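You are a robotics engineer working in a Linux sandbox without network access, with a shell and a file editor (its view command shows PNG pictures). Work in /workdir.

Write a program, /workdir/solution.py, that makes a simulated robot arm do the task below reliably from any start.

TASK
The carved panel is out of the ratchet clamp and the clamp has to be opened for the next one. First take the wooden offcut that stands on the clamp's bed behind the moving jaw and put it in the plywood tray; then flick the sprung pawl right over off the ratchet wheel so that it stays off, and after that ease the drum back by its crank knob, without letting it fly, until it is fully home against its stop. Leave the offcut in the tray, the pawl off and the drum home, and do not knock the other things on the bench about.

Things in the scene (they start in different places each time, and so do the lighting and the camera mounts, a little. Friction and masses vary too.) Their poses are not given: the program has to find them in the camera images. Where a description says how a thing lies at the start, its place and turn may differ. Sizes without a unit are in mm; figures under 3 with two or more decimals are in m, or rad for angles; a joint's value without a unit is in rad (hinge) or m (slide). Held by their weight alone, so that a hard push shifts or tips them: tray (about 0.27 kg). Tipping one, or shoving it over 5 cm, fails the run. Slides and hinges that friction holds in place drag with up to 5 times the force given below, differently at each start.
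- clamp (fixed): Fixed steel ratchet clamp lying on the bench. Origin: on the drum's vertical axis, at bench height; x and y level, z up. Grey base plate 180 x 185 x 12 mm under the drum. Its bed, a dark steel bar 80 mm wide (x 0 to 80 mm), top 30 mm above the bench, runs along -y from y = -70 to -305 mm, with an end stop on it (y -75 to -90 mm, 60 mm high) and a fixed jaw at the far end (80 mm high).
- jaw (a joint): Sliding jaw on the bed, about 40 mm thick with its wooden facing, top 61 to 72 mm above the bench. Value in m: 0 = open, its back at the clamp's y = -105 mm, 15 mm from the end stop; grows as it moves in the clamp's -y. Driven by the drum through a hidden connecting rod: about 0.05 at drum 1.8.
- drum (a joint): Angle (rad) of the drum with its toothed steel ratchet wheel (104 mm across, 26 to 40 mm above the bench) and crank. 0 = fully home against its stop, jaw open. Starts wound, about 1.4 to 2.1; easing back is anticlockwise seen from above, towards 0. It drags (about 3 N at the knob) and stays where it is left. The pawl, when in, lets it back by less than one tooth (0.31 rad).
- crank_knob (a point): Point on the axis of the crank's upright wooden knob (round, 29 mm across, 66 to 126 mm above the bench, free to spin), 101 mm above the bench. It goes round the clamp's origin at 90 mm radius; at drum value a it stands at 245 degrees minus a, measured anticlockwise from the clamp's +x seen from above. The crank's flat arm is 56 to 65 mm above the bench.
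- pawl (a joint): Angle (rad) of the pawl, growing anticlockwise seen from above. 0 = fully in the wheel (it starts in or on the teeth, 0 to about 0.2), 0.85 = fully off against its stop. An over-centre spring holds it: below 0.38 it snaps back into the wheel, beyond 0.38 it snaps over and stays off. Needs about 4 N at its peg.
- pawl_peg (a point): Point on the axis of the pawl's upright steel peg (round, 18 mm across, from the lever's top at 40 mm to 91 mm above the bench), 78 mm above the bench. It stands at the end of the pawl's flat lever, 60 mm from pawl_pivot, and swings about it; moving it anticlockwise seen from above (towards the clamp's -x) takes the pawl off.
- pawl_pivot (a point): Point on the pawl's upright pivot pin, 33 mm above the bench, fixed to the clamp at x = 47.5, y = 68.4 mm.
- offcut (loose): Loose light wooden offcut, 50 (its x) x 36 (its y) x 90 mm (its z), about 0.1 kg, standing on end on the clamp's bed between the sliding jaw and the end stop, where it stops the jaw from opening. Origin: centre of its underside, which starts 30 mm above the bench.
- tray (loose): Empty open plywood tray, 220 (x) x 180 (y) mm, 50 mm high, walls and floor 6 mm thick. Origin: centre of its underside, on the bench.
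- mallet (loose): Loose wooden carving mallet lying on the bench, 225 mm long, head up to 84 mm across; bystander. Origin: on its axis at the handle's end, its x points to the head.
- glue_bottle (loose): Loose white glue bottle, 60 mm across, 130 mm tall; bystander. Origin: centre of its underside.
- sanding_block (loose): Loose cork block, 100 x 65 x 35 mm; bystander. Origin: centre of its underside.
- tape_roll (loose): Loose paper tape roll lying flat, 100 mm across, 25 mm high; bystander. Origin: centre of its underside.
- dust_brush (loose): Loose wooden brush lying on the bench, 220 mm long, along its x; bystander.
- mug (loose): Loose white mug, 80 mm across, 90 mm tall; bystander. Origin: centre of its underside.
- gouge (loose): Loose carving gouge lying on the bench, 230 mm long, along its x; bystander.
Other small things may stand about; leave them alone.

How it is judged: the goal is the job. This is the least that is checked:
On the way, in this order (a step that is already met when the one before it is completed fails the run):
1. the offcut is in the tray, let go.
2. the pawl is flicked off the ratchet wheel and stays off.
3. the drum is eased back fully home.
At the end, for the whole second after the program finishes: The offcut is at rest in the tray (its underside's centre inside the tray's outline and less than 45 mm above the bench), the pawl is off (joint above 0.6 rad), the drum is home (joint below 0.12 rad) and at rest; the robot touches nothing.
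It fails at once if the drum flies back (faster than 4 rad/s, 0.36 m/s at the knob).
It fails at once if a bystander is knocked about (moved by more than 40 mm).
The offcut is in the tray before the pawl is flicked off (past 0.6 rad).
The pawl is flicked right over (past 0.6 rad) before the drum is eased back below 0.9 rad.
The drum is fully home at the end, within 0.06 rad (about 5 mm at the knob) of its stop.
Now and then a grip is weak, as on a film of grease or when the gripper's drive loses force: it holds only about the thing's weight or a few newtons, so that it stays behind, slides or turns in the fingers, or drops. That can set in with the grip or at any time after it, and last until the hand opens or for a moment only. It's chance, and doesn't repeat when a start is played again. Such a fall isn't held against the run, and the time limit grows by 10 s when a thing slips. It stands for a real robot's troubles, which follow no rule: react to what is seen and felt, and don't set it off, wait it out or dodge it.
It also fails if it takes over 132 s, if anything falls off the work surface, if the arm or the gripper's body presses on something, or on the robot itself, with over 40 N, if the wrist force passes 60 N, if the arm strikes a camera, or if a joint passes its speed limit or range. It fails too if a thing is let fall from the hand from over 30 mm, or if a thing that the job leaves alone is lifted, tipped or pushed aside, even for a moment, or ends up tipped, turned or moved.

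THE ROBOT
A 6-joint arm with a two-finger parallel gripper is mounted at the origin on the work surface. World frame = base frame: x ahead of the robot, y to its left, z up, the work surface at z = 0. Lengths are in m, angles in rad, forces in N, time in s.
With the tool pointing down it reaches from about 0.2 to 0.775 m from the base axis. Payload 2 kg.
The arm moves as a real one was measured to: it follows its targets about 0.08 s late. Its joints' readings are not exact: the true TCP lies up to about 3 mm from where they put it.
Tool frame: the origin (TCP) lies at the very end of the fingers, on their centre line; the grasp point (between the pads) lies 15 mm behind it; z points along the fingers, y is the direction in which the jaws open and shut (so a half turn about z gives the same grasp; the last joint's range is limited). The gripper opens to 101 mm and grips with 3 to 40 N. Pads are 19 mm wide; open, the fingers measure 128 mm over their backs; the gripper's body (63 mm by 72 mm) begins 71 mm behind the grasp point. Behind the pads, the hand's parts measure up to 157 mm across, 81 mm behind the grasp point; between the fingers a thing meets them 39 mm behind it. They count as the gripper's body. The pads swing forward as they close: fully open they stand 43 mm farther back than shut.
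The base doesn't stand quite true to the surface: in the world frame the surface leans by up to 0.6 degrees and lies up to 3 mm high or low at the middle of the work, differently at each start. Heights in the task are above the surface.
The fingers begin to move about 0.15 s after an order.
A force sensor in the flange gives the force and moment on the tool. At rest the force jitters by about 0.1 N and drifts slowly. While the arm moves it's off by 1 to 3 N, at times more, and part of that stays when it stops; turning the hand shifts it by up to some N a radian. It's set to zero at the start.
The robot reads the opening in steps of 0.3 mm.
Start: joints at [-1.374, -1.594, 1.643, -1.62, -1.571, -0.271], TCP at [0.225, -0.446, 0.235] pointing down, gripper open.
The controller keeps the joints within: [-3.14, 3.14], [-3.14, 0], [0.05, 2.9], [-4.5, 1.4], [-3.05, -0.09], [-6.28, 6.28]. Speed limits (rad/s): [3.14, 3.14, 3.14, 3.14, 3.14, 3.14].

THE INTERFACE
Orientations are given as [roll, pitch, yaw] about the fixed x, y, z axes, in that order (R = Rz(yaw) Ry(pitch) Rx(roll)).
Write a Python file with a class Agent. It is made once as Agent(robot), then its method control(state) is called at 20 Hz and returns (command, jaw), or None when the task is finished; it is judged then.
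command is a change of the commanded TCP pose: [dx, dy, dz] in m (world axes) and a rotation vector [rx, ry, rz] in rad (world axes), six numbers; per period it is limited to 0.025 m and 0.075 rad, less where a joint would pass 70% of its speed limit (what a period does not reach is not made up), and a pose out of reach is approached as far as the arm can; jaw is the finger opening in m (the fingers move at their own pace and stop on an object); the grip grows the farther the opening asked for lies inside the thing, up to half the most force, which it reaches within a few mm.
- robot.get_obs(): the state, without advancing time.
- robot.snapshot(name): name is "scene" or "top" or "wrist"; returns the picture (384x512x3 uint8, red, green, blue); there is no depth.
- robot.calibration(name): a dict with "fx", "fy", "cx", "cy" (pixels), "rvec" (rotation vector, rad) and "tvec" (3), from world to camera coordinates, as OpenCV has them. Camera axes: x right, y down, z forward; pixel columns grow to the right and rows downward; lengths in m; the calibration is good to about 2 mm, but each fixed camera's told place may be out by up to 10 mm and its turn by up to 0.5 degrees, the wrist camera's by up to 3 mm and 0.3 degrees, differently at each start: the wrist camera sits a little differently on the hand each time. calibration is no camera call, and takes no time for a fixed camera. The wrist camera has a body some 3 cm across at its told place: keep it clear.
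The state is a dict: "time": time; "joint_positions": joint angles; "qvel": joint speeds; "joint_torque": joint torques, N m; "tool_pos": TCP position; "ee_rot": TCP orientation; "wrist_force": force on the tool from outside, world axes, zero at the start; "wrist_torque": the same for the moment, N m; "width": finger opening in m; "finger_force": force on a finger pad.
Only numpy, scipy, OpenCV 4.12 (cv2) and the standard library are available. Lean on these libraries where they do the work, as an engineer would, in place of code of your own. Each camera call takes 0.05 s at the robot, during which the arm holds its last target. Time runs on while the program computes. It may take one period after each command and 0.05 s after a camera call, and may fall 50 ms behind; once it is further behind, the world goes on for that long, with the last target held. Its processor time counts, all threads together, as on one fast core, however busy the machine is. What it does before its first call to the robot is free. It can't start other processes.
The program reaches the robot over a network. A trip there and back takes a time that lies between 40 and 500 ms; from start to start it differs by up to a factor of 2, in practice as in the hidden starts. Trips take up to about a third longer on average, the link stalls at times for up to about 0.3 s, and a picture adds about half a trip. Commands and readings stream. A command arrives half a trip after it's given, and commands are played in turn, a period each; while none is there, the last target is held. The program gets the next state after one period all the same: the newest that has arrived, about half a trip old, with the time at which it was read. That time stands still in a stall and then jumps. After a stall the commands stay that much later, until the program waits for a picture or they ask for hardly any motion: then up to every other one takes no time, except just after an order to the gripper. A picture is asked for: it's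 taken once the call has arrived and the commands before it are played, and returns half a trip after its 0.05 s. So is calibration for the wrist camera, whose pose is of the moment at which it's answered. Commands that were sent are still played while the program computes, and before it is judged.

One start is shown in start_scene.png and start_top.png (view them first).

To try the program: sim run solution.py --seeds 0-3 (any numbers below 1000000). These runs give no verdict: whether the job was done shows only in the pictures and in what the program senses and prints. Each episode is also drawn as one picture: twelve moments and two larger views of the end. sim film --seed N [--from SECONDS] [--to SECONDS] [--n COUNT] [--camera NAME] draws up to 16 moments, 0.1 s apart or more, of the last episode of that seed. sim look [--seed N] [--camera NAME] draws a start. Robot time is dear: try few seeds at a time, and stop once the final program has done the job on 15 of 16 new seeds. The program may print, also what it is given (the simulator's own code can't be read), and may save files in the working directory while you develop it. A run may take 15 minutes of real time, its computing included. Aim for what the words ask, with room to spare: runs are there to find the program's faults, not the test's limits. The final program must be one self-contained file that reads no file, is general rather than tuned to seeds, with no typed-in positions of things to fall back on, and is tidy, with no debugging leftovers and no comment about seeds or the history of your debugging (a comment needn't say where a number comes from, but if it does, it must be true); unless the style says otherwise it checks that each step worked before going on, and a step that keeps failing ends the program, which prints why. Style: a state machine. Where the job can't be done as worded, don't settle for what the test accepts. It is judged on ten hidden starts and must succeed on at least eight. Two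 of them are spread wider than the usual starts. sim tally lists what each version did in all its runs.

View /workdir/start_scene.png

View /workdir/start_top.png

```bash
cd /workdir; ls -la; sim --help; sim run --help; sim look --help; sim film --help; nproc; python3 -c "import scipy,cv2,numpy;print(scipy.__version__,cv2.__version__,numpy.__version__)"
```

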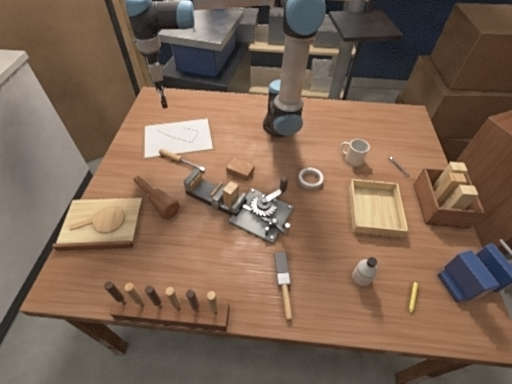

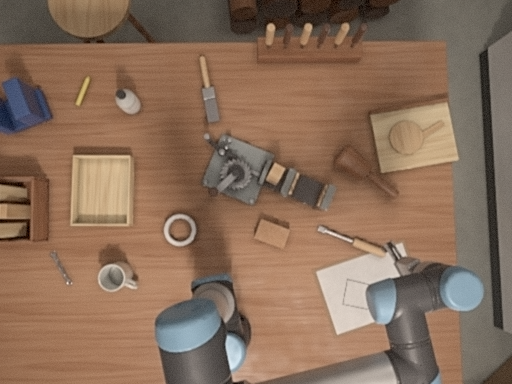

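```text
total 568
drwxr-xr-x  3 agent agent   4096 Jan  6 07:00 .
drwxr-xr-x 23 root  root    4096 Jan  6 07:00 ..
drwxr-xr-x  2 agent agent   4096 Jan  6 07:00 pics
-rw-r--r--  1 agent agent 270245 Jan  1  1970 start_scene.png
-rw-r--r--  1 agent agent 298527 Jan  1  1970 start_top.png
usage: sim [-h] {run,look,film,tally} ...

positional arguments:
  {run,look,film,tally}

options:
  -h, --help            show this help message and exit
usage: sim run [-h] [--seeds SEEDS] [--film] program

positional arguments:
  program

options:
  -h, --help     show this help message and exit
  --seeds SEEDS
  --film
usage: sim look [-h] [--seed SEED] [--camera CAMERA]

options:
  -h, --help       show this help message and exit
  --seed SEED
  --camera CAMERA
usage: sim film [-h] [--seed SEED] [--from START] [--to STOP] [--n N]
                [--camera CAMERA]

options:
  -h, --help       show this help message and exit
  --seed SEED
  --from START
  --to STOP
  --n N
  --camera CAMERA
4
1.16.1 4.12.0 2.3.5
```

```bash
cd /workdir; for s in 0 1 2 3 4 5 6 7 8 9 10 11; do sim look --seed $s --camera top; done; sim look --seed 0 --camera wrist; sim look --seed 0; ls pics; python3 -c "import PIL, matplotlib"
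```

```text
picture: /workdir/pics/look_1.png
picture: /workdir/pics/look_2.png
picture: /workdir/pics/look_3.png
picture: /workdir/pics/look_4.png
picture: /workdir/pics/look_5.png
picture: /workdir/pics/look_6.png
picture: /workdir/pics/look_7.png
picture: /workdir/pics/look_8.png
picture: /workdir/pics/look_9.png
picture: /workdir/pics/look_10.png
picture: /workdir/pics/look_11.png
picture: /workdir/pics/look_12.png
picture: /workdir/pics/look_13.png
picture: /workdir/pics/look_14.png
look_1.png
look_10.png
look_11.png
look_12.png
look_13.png
look_14.png
look_2.png
look_3.png
look_4.png
look_5.png
look_6.png
look_7.png
look_8.png
look_9.png
Traceback (most recent call last):
  File "<string>", line 1, in <module>
    import PIL, matplotlib
ModuleNotFoundError: No module named 'matplotlib'
```

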